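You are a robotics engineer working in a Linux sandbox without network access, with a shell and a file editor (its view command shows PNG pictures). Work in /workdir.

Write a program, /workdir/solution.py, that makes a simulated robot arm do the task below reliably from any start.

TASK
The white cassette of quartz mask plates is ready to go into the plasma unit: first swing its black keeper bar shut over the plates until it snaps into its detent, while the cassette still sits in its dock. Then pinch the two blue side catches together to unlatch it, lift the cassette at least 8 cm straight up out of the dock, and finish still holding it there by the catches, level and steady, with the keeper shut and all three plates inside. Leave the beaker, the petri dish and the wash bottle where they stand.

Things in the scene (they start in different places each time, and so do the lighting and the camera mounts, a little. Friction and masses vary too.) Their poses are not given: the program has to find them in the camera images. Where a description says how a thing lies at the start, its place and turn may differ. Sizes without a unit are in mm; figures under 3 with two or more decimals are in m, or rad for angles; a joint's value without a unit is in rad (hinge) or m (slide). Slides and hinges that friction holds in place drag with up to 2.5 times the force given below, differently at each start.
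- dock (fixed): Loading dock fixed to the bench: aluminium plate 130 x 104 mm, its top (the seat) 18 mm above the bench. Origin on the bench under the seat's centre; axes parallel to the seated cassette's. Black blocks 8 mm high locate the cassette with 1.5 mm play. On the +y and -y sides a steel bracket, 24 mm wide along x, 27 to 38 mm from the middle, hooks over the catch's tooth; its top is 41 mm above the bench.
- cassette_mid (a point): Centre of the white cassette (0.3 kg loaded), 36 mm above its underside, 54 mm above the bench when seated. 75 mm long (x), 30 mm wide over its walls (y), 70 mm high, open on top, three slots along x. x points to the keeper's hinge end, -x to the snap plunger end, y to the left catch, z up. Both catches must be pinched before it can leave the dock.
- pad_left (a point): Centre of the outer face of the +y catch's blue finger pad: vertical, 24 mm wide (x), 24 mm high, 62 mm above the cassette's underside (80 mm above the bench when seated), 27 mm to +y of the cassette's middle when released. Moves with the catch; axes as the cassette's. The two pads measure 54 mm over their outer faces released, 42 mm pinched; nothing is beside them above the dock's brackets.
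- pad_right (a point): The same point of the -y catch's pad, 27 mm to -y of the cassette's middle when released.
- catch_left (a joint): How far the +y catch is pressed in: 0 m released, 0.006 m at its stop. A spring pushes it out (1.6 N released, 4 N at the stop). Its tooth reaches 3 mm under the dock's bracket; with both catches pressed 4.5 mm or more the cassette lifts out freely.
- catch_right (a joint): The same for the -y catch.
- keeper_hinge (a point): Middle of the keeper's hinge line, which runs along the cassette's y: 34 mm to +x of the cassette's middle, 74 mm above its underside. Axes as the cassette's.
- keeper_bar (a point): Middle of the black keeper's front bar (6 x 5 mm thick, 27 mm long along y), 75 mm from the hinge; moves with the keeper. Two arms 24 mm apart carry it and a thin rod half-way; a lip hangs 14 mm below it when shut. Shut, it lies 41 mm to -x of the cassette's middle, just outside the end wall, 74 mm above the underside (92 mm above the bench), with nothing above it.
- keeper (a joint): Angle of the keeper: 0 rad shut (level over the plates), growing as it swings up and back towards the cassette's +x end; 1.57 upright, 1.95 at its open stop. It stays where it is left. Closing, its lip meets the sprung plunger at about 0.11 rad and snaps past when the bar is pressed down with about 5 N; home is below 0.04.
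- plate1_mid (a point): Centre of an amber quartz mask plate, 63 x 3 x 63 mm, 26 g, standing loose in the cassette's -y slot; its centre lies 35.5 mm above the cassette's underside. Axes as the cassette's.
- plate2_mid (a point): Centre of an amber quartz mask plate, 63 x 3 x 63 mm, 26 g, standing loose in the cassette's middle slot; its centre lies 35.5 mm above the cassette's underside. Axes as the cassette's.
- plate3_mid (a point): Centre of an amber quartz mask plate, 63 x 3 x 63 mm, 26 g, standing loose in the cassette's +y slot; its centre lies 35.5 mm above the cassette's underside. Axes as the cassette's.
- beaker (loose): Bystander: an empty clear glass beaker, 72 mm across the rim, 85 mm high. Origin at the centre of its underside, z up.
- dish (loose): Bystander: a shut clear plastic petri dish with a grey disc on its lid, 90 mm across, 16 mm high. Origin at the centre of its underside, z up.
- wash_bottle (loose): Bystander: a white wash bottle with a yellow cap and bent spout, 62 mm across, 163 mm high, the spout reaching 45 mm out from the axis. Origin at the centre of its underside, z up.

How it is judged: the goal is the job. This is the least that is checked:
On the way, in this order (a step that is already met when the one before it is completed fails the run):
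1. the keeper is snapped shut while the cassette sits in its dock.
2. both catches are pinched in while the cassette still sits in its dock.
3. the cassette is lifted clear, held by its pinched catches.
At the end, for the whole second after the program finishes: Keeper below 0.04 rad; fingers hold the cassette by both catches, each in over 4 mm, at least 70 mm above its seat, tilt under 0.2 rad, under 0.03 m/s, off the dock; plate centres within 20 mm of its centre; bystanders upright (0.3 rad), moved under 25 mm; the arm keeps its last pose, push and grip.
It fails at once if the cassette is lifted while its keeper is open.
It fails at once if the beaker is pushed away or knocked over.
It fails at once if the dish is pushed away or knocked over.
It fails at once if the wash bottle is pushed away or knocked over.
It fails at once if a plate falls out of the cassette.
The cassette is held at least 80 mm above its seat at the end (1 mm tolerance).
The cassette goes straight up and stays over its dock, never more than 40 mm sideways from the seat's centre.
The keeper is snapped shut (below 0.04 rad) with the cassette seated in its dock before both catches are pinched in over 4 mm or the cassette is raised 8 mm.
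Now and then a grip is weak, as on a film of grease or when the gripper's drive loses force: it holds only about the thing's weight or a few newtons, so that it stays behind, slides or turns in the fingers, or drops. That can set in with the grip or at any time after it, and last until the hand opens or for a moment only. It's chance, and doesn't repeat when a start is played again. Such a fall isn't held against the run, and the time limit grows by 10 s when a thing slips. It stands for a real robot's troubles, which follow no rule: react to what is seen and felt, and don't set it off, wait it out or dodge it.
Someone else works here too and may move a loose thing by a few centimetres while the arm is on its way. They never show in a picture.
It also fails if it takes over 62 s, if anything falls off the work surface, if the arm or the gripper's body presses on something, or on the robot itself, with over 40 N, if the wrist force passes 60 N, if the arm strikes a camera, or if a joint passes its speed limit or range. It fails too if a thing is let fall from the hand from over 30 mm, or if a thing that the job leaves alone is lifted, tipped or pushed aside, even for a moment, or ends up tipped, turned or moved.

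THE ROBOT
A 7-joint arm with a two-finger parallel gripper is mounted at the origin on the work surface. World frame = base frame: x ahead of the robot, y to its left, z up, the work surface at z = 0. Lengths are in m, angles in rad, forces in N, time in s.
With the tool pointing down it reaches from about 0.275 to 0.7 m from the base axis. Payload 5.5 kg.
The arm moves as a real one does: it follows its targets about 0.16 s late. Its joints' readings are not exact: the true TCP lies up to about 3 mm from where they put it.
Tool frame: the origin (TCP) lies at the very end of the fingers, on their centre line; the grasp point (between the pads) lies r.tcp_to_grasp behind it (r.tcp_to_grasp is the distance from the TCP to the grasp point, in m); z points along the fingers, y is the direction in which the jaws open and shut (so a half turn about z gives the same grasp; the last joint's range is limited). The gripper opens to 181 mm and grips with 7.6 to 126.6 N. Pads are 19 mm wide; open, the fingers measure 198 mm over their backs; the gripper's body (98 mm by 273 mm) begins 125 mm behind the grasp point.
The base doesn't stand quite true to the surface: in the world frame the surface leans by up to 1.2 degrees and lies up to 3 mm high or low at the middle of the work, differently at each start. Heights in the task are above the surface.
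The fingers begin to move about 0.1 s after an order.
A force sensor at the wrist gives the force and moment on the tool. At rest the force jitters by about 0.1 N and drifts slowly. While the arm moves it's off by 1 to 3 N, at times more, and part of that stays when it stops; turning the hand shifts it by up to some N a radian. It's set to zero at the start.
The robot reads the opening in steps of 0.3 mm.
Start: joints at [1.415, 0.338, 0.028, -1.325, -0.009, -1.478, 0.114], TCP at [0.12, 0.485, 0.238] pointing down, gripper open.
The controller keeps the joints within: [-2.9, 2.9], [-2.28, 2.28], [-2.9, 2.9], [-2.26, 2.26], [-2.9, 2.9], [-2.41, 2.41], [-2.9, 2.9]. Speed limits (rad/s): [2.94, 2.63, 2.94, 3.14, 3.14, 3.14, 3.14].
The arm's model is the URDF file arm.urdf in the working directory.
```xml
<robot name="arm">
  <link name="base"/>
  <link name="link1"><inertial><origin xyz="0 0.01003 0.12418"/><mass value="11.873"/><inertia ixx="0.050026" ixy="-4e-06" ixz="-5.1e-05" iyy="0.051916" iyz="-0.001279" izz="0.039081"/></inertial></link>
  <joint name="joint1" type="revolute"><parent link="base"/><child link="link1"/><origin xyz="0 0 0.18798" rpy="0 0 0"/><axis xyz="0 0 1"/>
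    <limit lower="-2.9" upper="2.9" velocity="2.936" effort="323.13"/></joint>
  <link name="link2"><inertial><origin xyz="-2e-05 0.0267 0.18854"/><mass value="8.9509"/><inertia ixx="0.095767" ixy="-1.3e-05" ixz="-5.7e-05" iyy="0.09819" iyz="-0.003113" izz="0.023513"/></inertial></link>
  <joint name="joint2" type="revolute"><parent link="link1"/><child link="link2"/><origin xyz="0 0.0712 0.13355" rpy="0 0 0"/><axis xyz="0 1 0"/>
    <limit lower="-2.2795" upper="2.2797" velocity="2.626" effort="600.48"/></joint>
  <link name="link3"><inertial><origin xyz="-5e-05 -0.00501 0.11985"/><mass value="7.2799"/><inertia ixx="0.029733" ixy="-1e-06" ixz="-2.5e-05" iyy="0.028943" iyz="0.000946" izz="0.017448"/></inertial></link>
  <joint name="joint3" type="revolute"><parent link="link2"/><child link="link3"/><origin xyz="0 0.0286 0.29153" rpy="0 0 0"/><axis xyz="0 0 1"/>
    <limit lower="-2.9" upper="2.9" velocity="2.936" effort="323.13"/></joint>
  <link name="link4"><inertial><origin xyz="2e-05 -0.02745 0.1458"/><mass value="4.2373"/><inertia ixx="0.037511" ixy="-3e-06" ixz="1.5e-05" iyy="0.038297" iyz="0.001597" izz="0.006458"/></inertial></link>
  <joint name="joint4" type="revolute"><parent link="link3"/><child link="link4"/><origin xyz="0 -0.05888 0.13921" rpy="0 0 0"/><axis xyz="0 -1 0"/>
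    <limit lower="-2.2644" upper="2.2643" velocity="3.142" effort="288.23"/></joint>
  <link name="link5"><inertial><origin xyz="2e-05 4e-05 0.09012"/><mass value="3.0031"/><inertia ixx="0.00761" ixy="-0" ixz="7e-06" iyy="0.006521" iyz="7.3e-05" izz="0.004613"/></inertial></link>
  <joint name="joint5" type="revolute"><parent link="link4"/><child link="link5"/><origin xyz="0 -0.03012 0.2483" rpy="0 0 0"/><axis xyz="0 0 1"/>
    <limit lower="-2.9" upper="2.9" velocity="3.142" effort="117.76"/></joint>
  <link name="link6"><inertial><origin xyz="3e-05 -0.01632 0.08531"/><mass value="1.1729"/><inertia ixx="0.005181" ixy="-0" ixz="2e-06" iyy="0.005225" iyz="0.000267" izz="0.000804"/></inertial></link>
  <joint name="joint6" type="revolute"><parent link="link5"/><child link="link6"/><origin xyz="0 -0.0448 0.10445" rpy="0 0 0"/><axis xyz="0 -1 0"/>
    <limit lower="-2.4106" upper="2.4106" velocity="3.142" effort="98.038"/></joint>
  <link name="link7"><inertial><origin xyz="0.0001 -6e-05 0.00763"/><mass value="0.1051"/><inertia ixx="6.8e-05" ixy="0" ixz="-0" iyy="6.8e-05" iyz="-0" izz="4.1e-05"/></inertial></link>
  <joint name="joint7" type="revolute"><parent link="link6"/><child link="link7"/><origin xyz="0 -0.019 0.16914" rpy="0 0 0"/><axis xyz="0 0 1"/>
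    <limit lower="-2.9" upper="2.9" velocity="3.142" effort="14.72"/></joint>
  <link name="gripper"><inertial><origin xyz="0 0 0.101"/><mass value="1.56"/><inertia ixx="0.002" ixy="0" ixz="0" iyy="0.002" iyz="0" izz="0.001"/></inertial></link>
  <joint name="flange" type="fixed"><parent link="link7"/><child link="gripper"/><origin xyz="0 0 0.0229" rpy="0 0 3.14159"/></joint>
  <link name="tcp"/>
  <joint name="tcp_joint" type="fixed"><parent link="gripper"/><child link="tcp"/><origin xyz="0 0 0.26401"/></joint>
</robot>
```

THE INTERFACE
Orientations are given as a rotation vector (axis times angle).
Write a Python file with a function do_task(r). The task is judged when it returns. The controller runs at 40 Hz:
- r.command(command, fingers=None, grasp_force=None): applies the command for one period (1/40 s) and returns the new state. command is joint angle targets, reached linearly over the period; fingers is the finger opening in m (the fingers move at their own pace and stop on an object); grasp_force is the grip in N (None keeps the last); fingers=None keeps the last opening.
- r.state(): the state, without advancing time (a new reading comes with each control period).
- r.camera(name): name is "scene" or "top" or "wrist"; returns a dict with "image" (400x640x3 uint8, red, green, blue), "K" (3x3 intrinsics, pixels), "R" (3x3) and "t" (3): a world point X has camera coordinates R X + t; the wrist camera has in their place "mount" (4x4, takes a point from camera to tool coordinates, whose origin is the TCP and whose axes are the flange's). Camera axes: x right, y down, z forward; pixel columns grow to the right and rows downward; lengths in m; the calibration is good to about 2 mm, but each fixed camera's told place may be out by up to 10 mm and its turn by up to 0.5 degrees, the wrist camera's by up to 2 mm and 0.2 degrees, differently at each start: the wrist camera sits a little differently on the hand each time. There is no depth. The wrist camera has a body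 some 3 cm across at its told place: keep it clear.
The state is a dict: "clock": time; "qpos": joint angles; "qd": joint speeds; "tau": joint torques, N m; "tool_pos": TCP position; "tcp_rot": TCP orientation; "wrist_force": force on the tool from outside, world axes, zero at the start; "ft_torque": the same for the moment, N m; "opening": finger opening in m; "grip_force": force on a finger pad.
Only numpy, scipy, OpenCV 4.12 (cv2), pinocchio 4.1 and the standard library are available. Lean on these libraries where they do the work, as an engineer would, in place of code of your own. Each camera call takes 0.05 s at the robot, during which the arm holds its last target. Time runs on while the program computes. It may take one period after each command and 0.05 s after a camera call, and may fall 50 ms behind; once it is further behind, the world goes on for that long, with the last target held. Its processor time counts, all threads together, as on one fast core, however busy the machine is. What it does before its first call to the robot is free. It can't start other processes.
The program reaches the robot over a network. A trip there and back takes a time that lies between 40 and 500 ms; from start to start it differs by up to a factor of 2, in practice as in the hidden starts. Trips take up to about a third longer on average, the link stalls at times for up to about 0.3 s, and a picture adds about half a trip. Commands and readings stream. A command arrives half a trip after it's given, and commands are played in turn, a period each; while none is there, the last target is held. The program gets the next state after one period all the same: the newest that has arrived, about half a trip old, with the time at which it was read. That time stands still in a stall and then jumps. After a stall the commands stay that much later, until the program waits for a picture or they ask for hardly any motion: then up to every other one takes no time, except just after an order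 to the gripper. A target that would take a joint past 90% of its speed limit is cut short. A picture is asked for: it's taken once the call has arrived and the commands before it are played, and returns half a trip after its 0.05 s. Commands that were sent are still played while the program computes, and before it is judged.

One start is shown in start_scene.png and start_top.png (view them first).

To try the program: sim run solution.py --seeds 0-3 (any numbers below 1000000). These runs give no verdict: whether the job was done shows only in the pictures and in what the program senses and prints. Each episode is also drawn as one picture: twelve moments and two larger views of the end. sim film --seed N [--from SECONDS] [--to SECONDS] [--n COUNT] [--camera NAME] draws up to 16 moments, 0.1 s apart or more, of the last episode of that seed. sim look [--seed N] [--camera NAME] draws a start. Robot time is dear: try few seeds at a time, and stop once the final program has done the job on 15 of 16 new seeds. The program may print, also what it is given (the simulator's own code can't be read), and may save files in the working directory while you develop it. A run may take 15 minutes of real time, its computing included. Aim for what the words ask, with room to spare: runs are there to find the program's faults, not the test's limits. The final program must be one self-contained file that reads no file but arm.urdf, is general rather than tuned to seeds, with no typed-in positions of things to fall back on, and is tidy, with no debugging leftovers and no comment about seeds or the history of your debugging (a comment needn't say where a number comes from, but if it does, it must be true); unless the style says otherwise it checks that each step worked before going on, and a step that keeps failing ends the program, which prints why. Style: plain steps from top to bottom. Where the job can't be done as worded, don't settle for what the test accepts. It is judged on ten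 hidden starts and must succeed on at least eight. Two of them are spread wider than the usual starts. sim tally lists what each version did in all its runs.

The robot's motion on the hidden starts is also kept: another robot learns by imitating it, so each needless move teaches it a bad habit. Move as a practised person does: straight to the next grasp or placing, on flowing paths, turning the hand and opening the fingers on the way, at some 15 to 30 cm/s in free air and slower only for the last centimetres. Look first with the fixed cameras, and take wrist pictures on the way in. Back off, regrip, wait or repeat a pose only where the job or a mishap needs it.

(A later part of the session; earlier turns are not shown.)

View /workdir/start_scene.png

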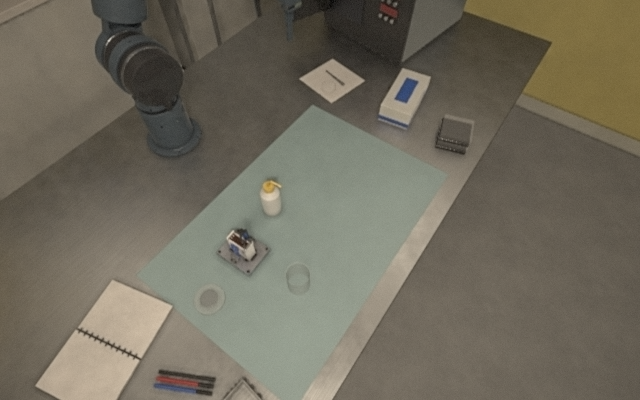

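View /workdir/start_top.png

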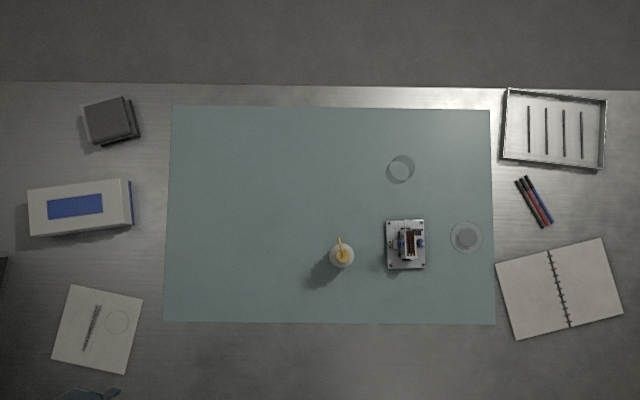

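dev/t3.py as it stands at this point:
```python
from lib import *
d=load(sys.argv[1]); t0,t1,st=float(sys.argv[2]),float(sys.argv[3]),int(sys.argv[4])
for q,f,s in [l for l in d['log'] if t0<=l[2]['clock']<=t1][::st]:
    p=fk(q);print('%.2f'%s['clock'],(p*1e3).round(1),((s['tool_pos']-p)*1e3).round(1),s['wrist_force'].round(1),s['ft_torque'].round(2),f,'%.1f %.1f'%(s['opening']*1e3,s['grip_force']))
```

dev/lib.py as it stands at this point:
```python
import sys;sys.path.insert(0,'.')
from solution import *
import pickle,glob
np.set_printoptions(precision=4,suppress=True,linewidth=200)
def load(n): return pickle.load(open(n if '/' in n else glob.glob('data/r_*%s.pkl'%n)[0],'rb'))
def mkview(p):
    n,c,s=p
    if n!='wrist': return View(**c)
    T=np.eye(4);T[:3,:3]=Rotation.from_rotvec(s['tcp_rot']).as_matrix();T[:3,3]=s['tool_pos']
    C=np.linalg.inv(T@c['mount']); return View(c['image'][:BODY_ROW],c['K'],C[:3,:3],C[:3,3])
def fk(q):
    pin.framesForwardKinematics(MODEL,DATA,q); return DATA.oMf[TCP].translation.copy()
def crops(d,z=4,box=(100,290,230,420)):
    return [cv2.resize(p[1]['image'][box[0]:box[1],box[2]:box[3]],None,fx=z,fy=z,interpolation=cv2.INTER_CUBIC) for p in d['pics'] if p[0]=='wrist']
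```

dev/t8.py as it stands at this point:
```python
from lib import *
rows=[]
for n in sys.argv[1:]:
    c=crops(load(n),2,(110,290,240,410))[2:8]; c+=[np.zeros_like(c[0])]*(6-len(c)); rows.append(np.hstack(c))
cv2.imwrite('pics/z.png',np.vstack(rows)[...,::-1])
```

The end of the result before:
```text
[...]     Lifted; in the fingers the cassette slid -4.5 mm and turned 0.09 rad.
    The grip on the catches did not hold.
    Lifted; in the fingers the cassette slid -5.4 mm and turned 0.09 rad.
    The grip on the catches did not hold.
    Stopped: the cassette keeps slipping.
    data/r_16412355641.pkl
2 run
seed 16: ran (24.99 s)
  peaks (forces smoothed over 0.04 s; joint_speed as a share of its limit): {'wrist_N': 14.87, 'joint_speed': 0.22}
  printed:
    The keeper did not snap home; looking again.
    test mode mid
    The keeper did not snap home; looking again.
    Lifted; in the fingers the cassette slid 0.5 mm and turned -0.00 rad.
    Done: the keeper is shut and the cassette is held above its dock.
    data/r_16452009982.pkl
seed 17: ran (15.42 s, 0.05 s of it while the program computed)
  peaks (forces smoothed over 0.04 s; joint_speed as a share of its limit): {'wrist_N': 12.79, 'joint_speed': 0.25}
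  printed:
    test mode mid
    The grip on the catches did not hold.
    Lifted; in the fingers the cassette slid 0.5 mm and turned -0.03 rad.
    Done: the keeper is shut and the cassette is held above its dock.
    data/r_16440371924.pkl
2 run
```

```bash
cd /workdir; python dev/t3.py 8291 5.4 8.2 3; echo; python dev/t3.py 9982 5.4 8.2 3; python - <<'E'
import sys;sys.path.insert(0,'dev')
from lib import *
for n in('8291','9982'):
    d=load(n);V=[mkview(p) for p in d['pics']]
    for k in range(4):
        dock,a=find_keeper(V[k],find_dock(V[k]));print(n,dock,a,pushing_pose(dock,0,0)[2],d['pics'][k][2]['clock'])
E
python dev/t8.py 6301 0554 5641; python dev/t3.py 5641 9.6 15 5
```

View /workdir/pics/z.png

```text
5.40 [574.1  -4.4 116.3] [ 19.3 -10.   20.2] [ 0.6 -0.1  0.3] [-0.1   0.01 -0.04] None 16.1 0.2
5.48 [571.2  -3.6 108.8] [15.  -8.7 21.6] [0.2 0.6 0.4] [-0.09  0.06 -0.03] None 16.1 0.2
5.55 [569.8  -3.2 104.4] [11.4 -7.7 20.3] [ 0.4 -0.1  1. ] [-0.07  0.11 -0.01] None 16.1 0.2
5.62 [569.5  -3.1 103.4] [ 7.4 -6.5 15. ] [-0.1  0.8  0.9] [-0.07  0.14 -0.01] None 16.1 0.2
5.71 [569.5  -3.1 103.3] [ 2.8 -5.3  6.5] [ 0.6  0.1 -0.9] [-0.13  0.04 -0.03] None 16.1 0.2
5.78 [569.5  -3.1 103.3] [ 0.6 -4.4  1.8] [ 1.2  0.4 -1.1] [-0.17 -0.03 -0.04] None 16.1 0.2
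5.85 [569.5  -3.1 102.3] [ 0.  -3.5  1. ] [ 0.9  0.5 -0.3] [-0.15 -0.01 -0.03] None 16.1 0.2
5.92 [569.5  -3.1 101.2] [ 0.2 -2.7  1.7] [0.2 0.6 0.2] [-0.12  0.06 -0.02] None 16.1 0.2
6.00 [569.5  -3.1 100.5] [ 0.6 -2.1  2.5] [-0.1  0.6  0.5] [-0.09  0.18 -0.02] None 16.1 0.3
6.08 [569.5  -3.1 100.2] [ 0.6 -1.7  2.4] [0.  0.5 0.6] [-0.11  0.17 -0.02] None 16.1 0.3
6.15 [569.5  -3.1  99.5] [ 0.5 -1.3  2.3] [0.5 0.2 0.2] [-0.18  0.05 -0.03] None 16.1 0.3
6.23 [569.5  -3.1  99. ] [ 0.5 -0.7  2.3] [0.6 0.4 0.7] [-0.16  0.   -0.04] None 16.1 0.3
6.31 [569.5  -3.1  98.5] [ 0.5 -0.4  2.4] [0.4 0.5 0.8] [-0.13  0.09 -0.02] None 16.1 0.3
6.38 [569.5  -3.1  98.2] [ 0.5 -0.3  2.4] [0.3 0.4 0.9] [-0.12  0.14 -0.03] None 16.1 0.3
6.46 [569.5  -3.1  97.8] [ 0.4 -0.1  2.4] [0.1 0.4 0.8] [-0.11  0.2  -0.03] None 16.1 0.3
6.53 [569.5  -3.1  97.5] [ 0.5 -0.1  2.4] [0.4 0.3 0.5] [-0.1   0.2  -0.02] None 16.1 0.3
6.60 [569.5  -3.1  97.3] [ 0.6 -0.   2.4] [0.2 0.4 0.5] [-0.1   0.19 -0.03] None 16.1 0.3
6.68 [569.5  -3.1  97.1] [0.6 0.  2.4] [0.  0.2 0.3] [-0.11  0.2  -0.03] None 16.1 0.3
6.75 [569.5  -3.1  96.9] [0.7 0.  2.4] [0.1 0.3 0.5] [-0.1   0.22 -0.02] None 16.1 0.3
6.78 [569.5  -3.1  96.8] [0.7 0.  2.5] [-0.   0.3  0.4] [-0.1   0.21 -0.03] None 16.1 0.3
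6.78 [569.5  -3.1  96.8] [0.7 0.  2.5] [-0.   0.3  0.4] [-0.1   0.21 -0.03] None 16.1 0.3
6.98 [569.5  -3.1  96.5] [0.3 0.  1.3] [ 0.6 -0.1  0.2] [-0.15  0.07 -0.02] None 16.1 0.3
7.06 [569.5  -3.1  95.4] [0.2 0.  1.9] [ 1.  -0.2  0.4] [-0.17  0.04 -0.03] None 16.1 0.3
7.13 [569.5  -3.1  94.6] [0.2 0.  2.4] [1.1 0.  0.3] [-0.16  0.03 -0.02] None 16.1 0.3
7.19 [569.5  -3.1  94.3] [0.2 0.  2.5] [0.7 0.1 0.7] [-0.12  0.14 -0.01] None 16.1 0.3
7.28 [569.5  -3.1  93.8] [0.1 0.  2.2] [0.4 0.1 0.5] [-0.13  0.19 -0.02] None 16.1 0.3
7.36 [569.5  -3.1  92.9] [-0.   0.   2.2] [ 0.5 -0.1  0.6] [-0.14  0.14 -0.01] None 16.1 0.3
7.43 [569.5  -3.1  92.2] [-0.1  0.   2.3] [0.1 0.1 0.3] [-0.12  0.19 -0.02] None 16.1 0.3
7.49 [569.5  -3.1  91.7] [-0.   0.1  2.3] [0.4 0.2 0.7] [-0.12  0.21 -0.03] None 16.1 0.3
7.57 [569.5  -3.1  90.9] [-0.   0.1  2.3] [0.2 0.  0.6] [-0.12  0.2  -0.02] None 16.1 0.3
7.66 [569.5  -3.1  90.1] [0.1 0.1 2.3] [ 0.9 -0.1  1. ] [-0.17  0.06 -0.04] None 16.1 0.3
7.72 [569.5  -3.1  89.6] [0.1 0.1 2.3] [0.9 0.1 1.2] [-0.17  0.07 -0.03] None 16.1 0.4
7.79 [569.5  -3.1  88.9] [0.1 0.1 2.3] [0.8 0.1 1.5] [-0.19  0.07 -0.03] None 16.1 0.5
7.88 [569.5  -3.1  88.1] [0.1 0.1 2.3] [0.6 0.1 1.6] [-0.21  0.04 -0.03] None 16.1 0.8
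7.96 [569.5  -3.1  87.4] [0.  0.1 2.3] [ 0.5 -0.2  2.2] [-0.22  0.08 -0.03] None 16.1 0.9
8.03 [569.5  -3.1  86.8] [0.  0.1 2.3] [ 0.4 -0.2  2.3] [-0.23  0.08 -0.04] None 16.1 1.1
8.11 [569.5  -3.1  86.2] [0.  0.2 2.2] [ 0.2 -0.3  2.7] [-0.24  0.08 -0.03] None 16.1 1.3
8.18 [569.5  -3.1  85.4] [0.  0.2 2.2] [ 0.3 -0.3  3. ] [-0.26  0.08 -0.04] None 16.1 1.4

5.41 [568.3  58.7 105.7] [ 0.4 -3.   1.4] [-0.8 -0.4 -0.1] [-0.1   0.09 -0.01] None 16.1 0.2
5.48 [568.3  58.7 104.6] [ 0.7 -2.2  2.2] [-0.7 -0.3  0.6] [-0.08  0.12 -0.01] None 16.1 0.2
5.56 [568.3  58.7 104.2] [ 0.9 -1.7  2.3] [-0.6 -0.1  0.7] [-0.09  0.11 -0.  ] None 16.1 0.2
5.63 [568.3  58.7 103.6] [ 0.7 -1.4  2.3] [-0.9 -0.2  0.5] [-0.08  0.1   0.  ] None 16.1 0.2
5.71 [568.3  58.7 103. ] [ 0.6 -1.2  2.3] [-0.6 -0.2  0.3] [-0.09  0.08 -0.  ] None 16.1 0.2
5.79 [568.3  58.7 102.5] [ 0.5 -0.6  2.3] [-0.8 -0.6  0.3] [-0.18  0.09 -0.01] None 16.1 0.4
5.86 [568.3  58.7 102.1] [ 0.5 -0.4  2.3] [-1.  -0.4  0.4] [-0.17  0.14 -0.02] None 16.1 0.4
5.92 [568.3  58.7 101.7] [ 0.5 -0.3  2.4] [-1.  -0.2  0.4] [-0.17  0.19 -0.02] None 16.1 0.4
6.01 [568.3  58.7 101.4] [ 0.5 -0.2  2.4] [-1.4 -0.5  0.3] [-0.25  0.29 -0.01] None 16.1 0.6
6.08 [568.3  58.7 101.1] [ 0.5 -0.1  2.4] [-1.7 -0.7  0.5] [-0.3   0.37  0.01] None 16.1 0.7
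6.16 [568.3  58.7 100.9] [ 0.5 -0.1  2.4] [-2.1 -0.9  0.7] [-0.34  0.45  0.01] None 16.1 0.8
6.23 [568.3  58.7 100.7] [ 0.5 -0.   2.5] [-2.4 -1.1  0.7] [-0.39  0.54 -0.  ] None 16.1 0.9
6.31 [568.3  58.7 100.5] [ 0.5 -0.   2.4] [-2.6 -1.3  0.8] [-0.41  0.58 -0.  ] None 16.1 0.9
6.37 [568.3  58.7 100.1] [0.5 0.  2.3] [-2.5 -1.5  1. ] [-0.44  0.56 -0.  ] None 16.1 1.0
6.37 [568.3  58.7 100. ] [0.5 0.  2.5] [-2.5 -1.5  1. ] [-0.44  0.56 -0.  ] None 16.1 1.0
6.53 [568.3  58.7  99.3] [ 0.2 -0.   1.6] [-1.9 -1.5  0.4] [-0.49  0.38 -0.02] None 16.1 1.0
6.61 [568.3  58.7  98.2] [ 0.1 -0.   2.2] [-1.9 -1.5  0.4] [-0.49  0.37 -0.  ] None 16.1 1.0
6.68 [568.3  58.7  97.8] [ 0.1 -0.   2.4] [-2.  -1.5  0.6] [-0.51  0.45 -0.01] None 16.1 1.1
6.76 [568.3  58.7  97.3] [ 0.1 -0.   2.3] [-2.4 -1.9  0.6] [-0.53  0.54  0.02] None 16.1 1.1
6.83 [568.3  58.7  96.6] [-0.  -0.   2.2] [-2.3 -2.1  0.7] [-0.6   0.52  0.01] None 16.1 1.2
6.91 [568.3  58.7  95.8] [-0.1 -0.   2.3] [-2.3 -2.1  0.7] [-0.64  0.51  0.01] None 16.1 1.3
6.98 [568.3  58.7  95.1] [-0.1 -0.   2.3] [-2.6 -2.2  1.3] [-0.67  0.6   0.01] None 16.1 1.4
7.06 [568.3  58.7  94.5] [-0.1 -0.   2.3] [-2.7 -2.5  0.9] [-0.72  0.65  0.01] None 16.1 1.5
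7.12 [568.3  58.7  93.8] [-0.1 -0.   2.3] [-2.6 -2.6  0.8] [-0.77  0.63  0.01] None 16.1 1.6
7.21 [568.3  58.7  93.2] [-0.1  0.   2.2] [-2.8 -3.1  0.7] [-0.86  0.63  0.01] None 16.1 1.7
7.28 [568.3  58.7  92.5] [-0.1  0.   2.3] [-3.  -3.4  0.7] [-0.92  0.68  0.  ] None 15.8 1.8
7.36 [568.3  58.7  91.8] [-0.1  0.   2.3] [-2.9 -3.5  0.7] [-0.99  0.69  0.01] None 15.8 2.0
7.44 [568.3  58.7  91.1] [-0.1  0.   2.2] [-2.9 -3.5  0.7] [-1.05  0.69 -0.01] None 15.8 2.1
7.51 [568.3  58.7  90.5] [-0.1  0.   2.3] [-3.1 -3.9  1.1] [-1.13  0.69 -0.01] None 15.8 2.2
7.58 [568.3  58.7  89.8] [-0.1  0.   2.3] [-3.5 -4.   4.6] [-1.06  0.74  0.  ] None 15.8 2.3
7.66 [568.3  58.7  89.3] [0.1 0.1 2.3] [-3.  -4.4  4.6] [-1.22  0.64 -0.  ] None 15.8 2.6
7.73 [568.3  58.7  88.7] [0.3 0.1 2.3] [-2.4 -5.1  5.2] [-1.34  0.53 -0.02] None 15.8 2.8
7.80 [568.3  58.7  88.1] [0.3 0.1 2.4] [-2.3 -5.5  5.4] [-1.43  0.47 -0.02] None 15.8 2.9
7.88 [568.3  58.7  87.5] [0.4 0.1 2.2] [-1.8 -5.9  5.9] [-1.52  0.42 -0.03] None 15.8 3.1
7.94 [568.3  58.7  87.1] [0.4 0.1 2.2] [-1.6 -5.9  5.9] [-1.56  0.39 -0.03] None 15.8 3.2
7.94 [568.3  58.7  88.8] [0.4 0.1 0.5] [-1.6 -5.9  5.9] [-1.56  0.39 -0.03] None 15.8 3.2
8.11 [568.3  58.7  95.3] [ 0.4  0.2 -7.3] [-1.6 -6.2  5.9] [-1.65  0.35 -0.03] None 15.8 3.3
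8.18 [568.3  58.7 105.8] [  0.4   0.2 -18.2] [-1.6 -6.2  6. ] [-1.66  0.32 -0.05] None 15.8 3.4
8291 [ 0.6013 -0.0002 -0.0002 -0.2905] 1.53 0.09333576346336023 0.1167
8291 [ 0.5904 -0.0093 -0.0007 -0.2879] 1.5899999999999999 0.09278766704474467 3.9
8291 [ 0.5901 -0.0094 -0.001   2.8534] 0.84 0.0925233284456283 10.5833
8291 [ 0.5898 -0.0093 -0.0001  2.8539] 0.96 0.09340798968065012 16.9917
9982 [ 0.581   0.0463 -0.0009 -0.1848] 1.53 0.09264770115332338 0.1083
9982 [ 0.5897  0.0547  0.003  -0.1843] 1.56 0.09650228014288856 3.4083
9982 [ 0.5892  0.0545  0.0026 -0.185 ] 1.53 0.09608054027901677 10.2
9982 [ 0.5893  0.0544  0.0029 -0.1842] 1.53 0.09639207359612063 16.4417
9.90 [460.6  29.8  66.9] [-0.1 -0.2  0. ] [-4.6 -3.1 13.5] [-0.82  1.34  0.02] None 40.7 10.0
10.01 [461.   29.8  68.3] [-0.5 -0.2 -1.3] [-4.6 -3.1 13.5] [-0.81  1.34 -0.  ] None 41.0 10.0
10.14 [462.3  29.9  72.6] [-1.8 -0.3 -5.7] [-4.8 -3.2 13.6] [-0.82  1.33  0.  ] None 40.7 10.0
10.27 [462.9  30.   77.1] [ -2.7  -0.4 -10.2] [ 1.  -2.  10.6] [-0.34 -0.45  0.  ] None 40.7 10.0
10.40 [462.6  29.9  81.5] [ -4.6  -0.8 -13.3] [ 0.5 -0.8 -3.7] [-0.22 -0.46 -0.01] None 40.4 10.0
10.53 [462.4  29.9  85.9] [ -3.   -0.6 -12.3] [-0.2 -0.3 -2.3] [ 0.02 -0.03 -0.01] None 40.4 10.0
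10.63 [462.1  29.9  92.1] [ -0.9  -0.4 -12.7] [ 0.   0.1 -2.3] [ 0.01 -0.05 -0.01] None 40.4 10.0
10.77 [461.7  29.9 108.1] [  0.1  -0.4 -22.5] [ 0.1 -0.5 -2.5] [-0.01 -0.03 -0.01] None 38.9 20.0
10.89 [461.3  29.9 128. ] [ -0.3  -0.9 -34.8] [-0.  -0.4 -3.5] [ 0.   -0.02 -0.01] None 40.4 9.8
10.94 [461.2  29.9 135.1] [ -0.4  -1.1 -36.7] [-0.5 -0.4 -3.3] [ 0.01  0.   -0.01] None 45.3 3.2
11.13 [461.   29.8 122.3] [ 1.7 -1.2  3.2] [-0.2 -0.3 -0.3] [-0.01 -0.02 -0.02] None 51.1 2.1
11.26 [460.7  29.8 101.6] [ 1.6 -0.8 31.6] [-0.3 -0.3 -1. ] [ 0.    0.05 -0.02] None 51.1 2.1
11.38 [460.6  29.8  91.6] [ 1.3 -0.5 42.6] [-2.2 -1.  -2.4] [ 0.05  0.32 -0.02] None 51.1 2.1
11.51 [460.6  29.8  87.1] [ 6.6  0.7 38.9] [ 1.5 -0.4  0.2] [ 0.07 -0.24 -0.02] None 51.1 2.1
11.65 [460.6  29.8  82.7] [ 3.   0.3 22.4] [-0.7 -0.2 -2.9] [-0.03  0.02 -0.01] None 51.1 2.1
11.77 [460.6  29.8  78.4] [ 1.6  0.2 16.1] [ 0.1 -0.7 -2.7] [ 0.    0.01 -0.01] None 51.1 2.1
11.90 [460.6  29.8  74. ] [ 1.2  0.3 14.1] [-0.1 -0.4 -1.8] [-0.01 -0.02 -0.01] None 51.1 2.1
12.00 [460.6  29.8  69.7] [ 1.   0.3 14.5] [-0.6 -0.7 -1.8] [-0.01 -0.03 -0.03] None 51.1 2.1
12.14 [460.6  29.8  67.1] [ 0.5  0.3 11.6] [-0.6 -1.5  2. ] [-0.14  0.02 -0.02] None 51.1 1.9
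12.26 [460.6  29.8  66.9] [0.3 0.4 7.4] [-0.5 -1.5  2.9] [-0.19  0.07 -0.04] None 51.1 2.2
12.39 [460.6  29.8  66.9] [-0.2  0.3  2.8] [-0.8 -1.7  3.6] [-0.45  0.18  0.  ] None 51.1 2.6
12.52 [460.6  29.8  66.9] [-0.6 -0.   0.4] [-2.1 -3.8  6.7] [-0.75  0.49  0.01] None 51.1 4.5
12.64 [460.6  29.8  66.9] [-0.4 -0.2  0.1] [-2.1 -3.7  3.1] [-0.96  0.57 -0.01] None 53.5 1.7
12.76 [460.6  29.8  66.9] [-0.1 -0.1 -0. ] [-0.8 -2.4  1. ] [-0.44  0.27 -0.03] None 61.4 0.9
12.89 [460.6  29.8  66.9] [-0.  -0.1 -0. ] [-0.9 -2.2  0.7] [-0.39  0.24 -0.02] None 62.0 0.8
13.02 [460.6  29.8  66.9] [ 0.  -0.4  0. ] [-2.1 -4.2  2.6] [-0.56  0.41 -0.02] None 51.7 3.6
13.15 [460.6  29.8  66.9] [ 0.1 -0.9  0.1] [-6.2 -8.7  8.2] [-2.39  1.86  0.04] None 48.9 8.4
13.27 [460.6  29.8  66.9] [ 0.1 -0.9  0.1] [-6.2 -8.9  8.6] [-2.41  1.84  0.03] None 48.9 8.4
13.38 [460.6  29.8  66.9] [ 0.1 -1.   0.1] [-6.1 -8.9  8.7] [-2.4   1.83  0.04] None 48.9 8.4
13.47 [460.6  29.8  66.9] [ 0.1 -0.9  0.1] [-6.1 -8.8  8.7] [-2.39  1.85  0.04] None 48.9 8.4
13.64 [460.6  29.8  66.9] [ 0.1 -0.9  0.1] [-6.2 -8.8  8.6] [-2.41  1.83  0.03] None 48.9 8.4
13.77 [460.6  29.8  66.9] [ 0.1 -0.9  0.1] [-6.2 -8.9  8.6] [-2.39  1.84  0.04] None 48.9 8.4
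13.89 [460.6  29.8  66.9] [ 0.1 -0.9  0.1] [-6.1 -8.9  8.6] [-2.4   1.84  0.04] None 48.9 8.4
14.21 [460.7  29.8  67.3] [-0.1 -1.  -0.3] [-6.1 -8.9  8.5] [-2.39  1.85  0.04] None 48.9 8.4
14.35 [461.8  29.9  70.7] [-1.1 -1.  -3.7] [-6.2 -8.8  8.6] [-2.4   1.85  0.05] None 48.9 8.4
14.47 [462.8  30.   75.3] [-2.2 -1.1 -8.4] [-4.5 -8.2  7.5] [-2.21  1.47  0.02] None 48.9 8.5
14.60 [462.7  30.   79.8] [ -5.   -1.6 -12.4] [-1.5 -4.6  2.4] [-1.33  0.35 -0.03] None 46.5 8.6
14.72 [462.5  29.9  84.1] [ -5.2  -1.7 -14.4] [-1.2 -3.1 -4.4] [-0.84  0.35 -0.02] None 44.4 9.2
14.85 [462.2  29.9  88.8] [ -2.6  -1.4 -12.4] [-1.  -2.5 -3.5] [-0.65  0.44 -0.  ] None 43.5 9.4
14.97 [461.9  29.9 100.5] [ -0.4  -1.1 -17.2] [ 0.7  0.4 -3.5] [ 0.17 -0.08 -0.04] None 41.3 21.7
```

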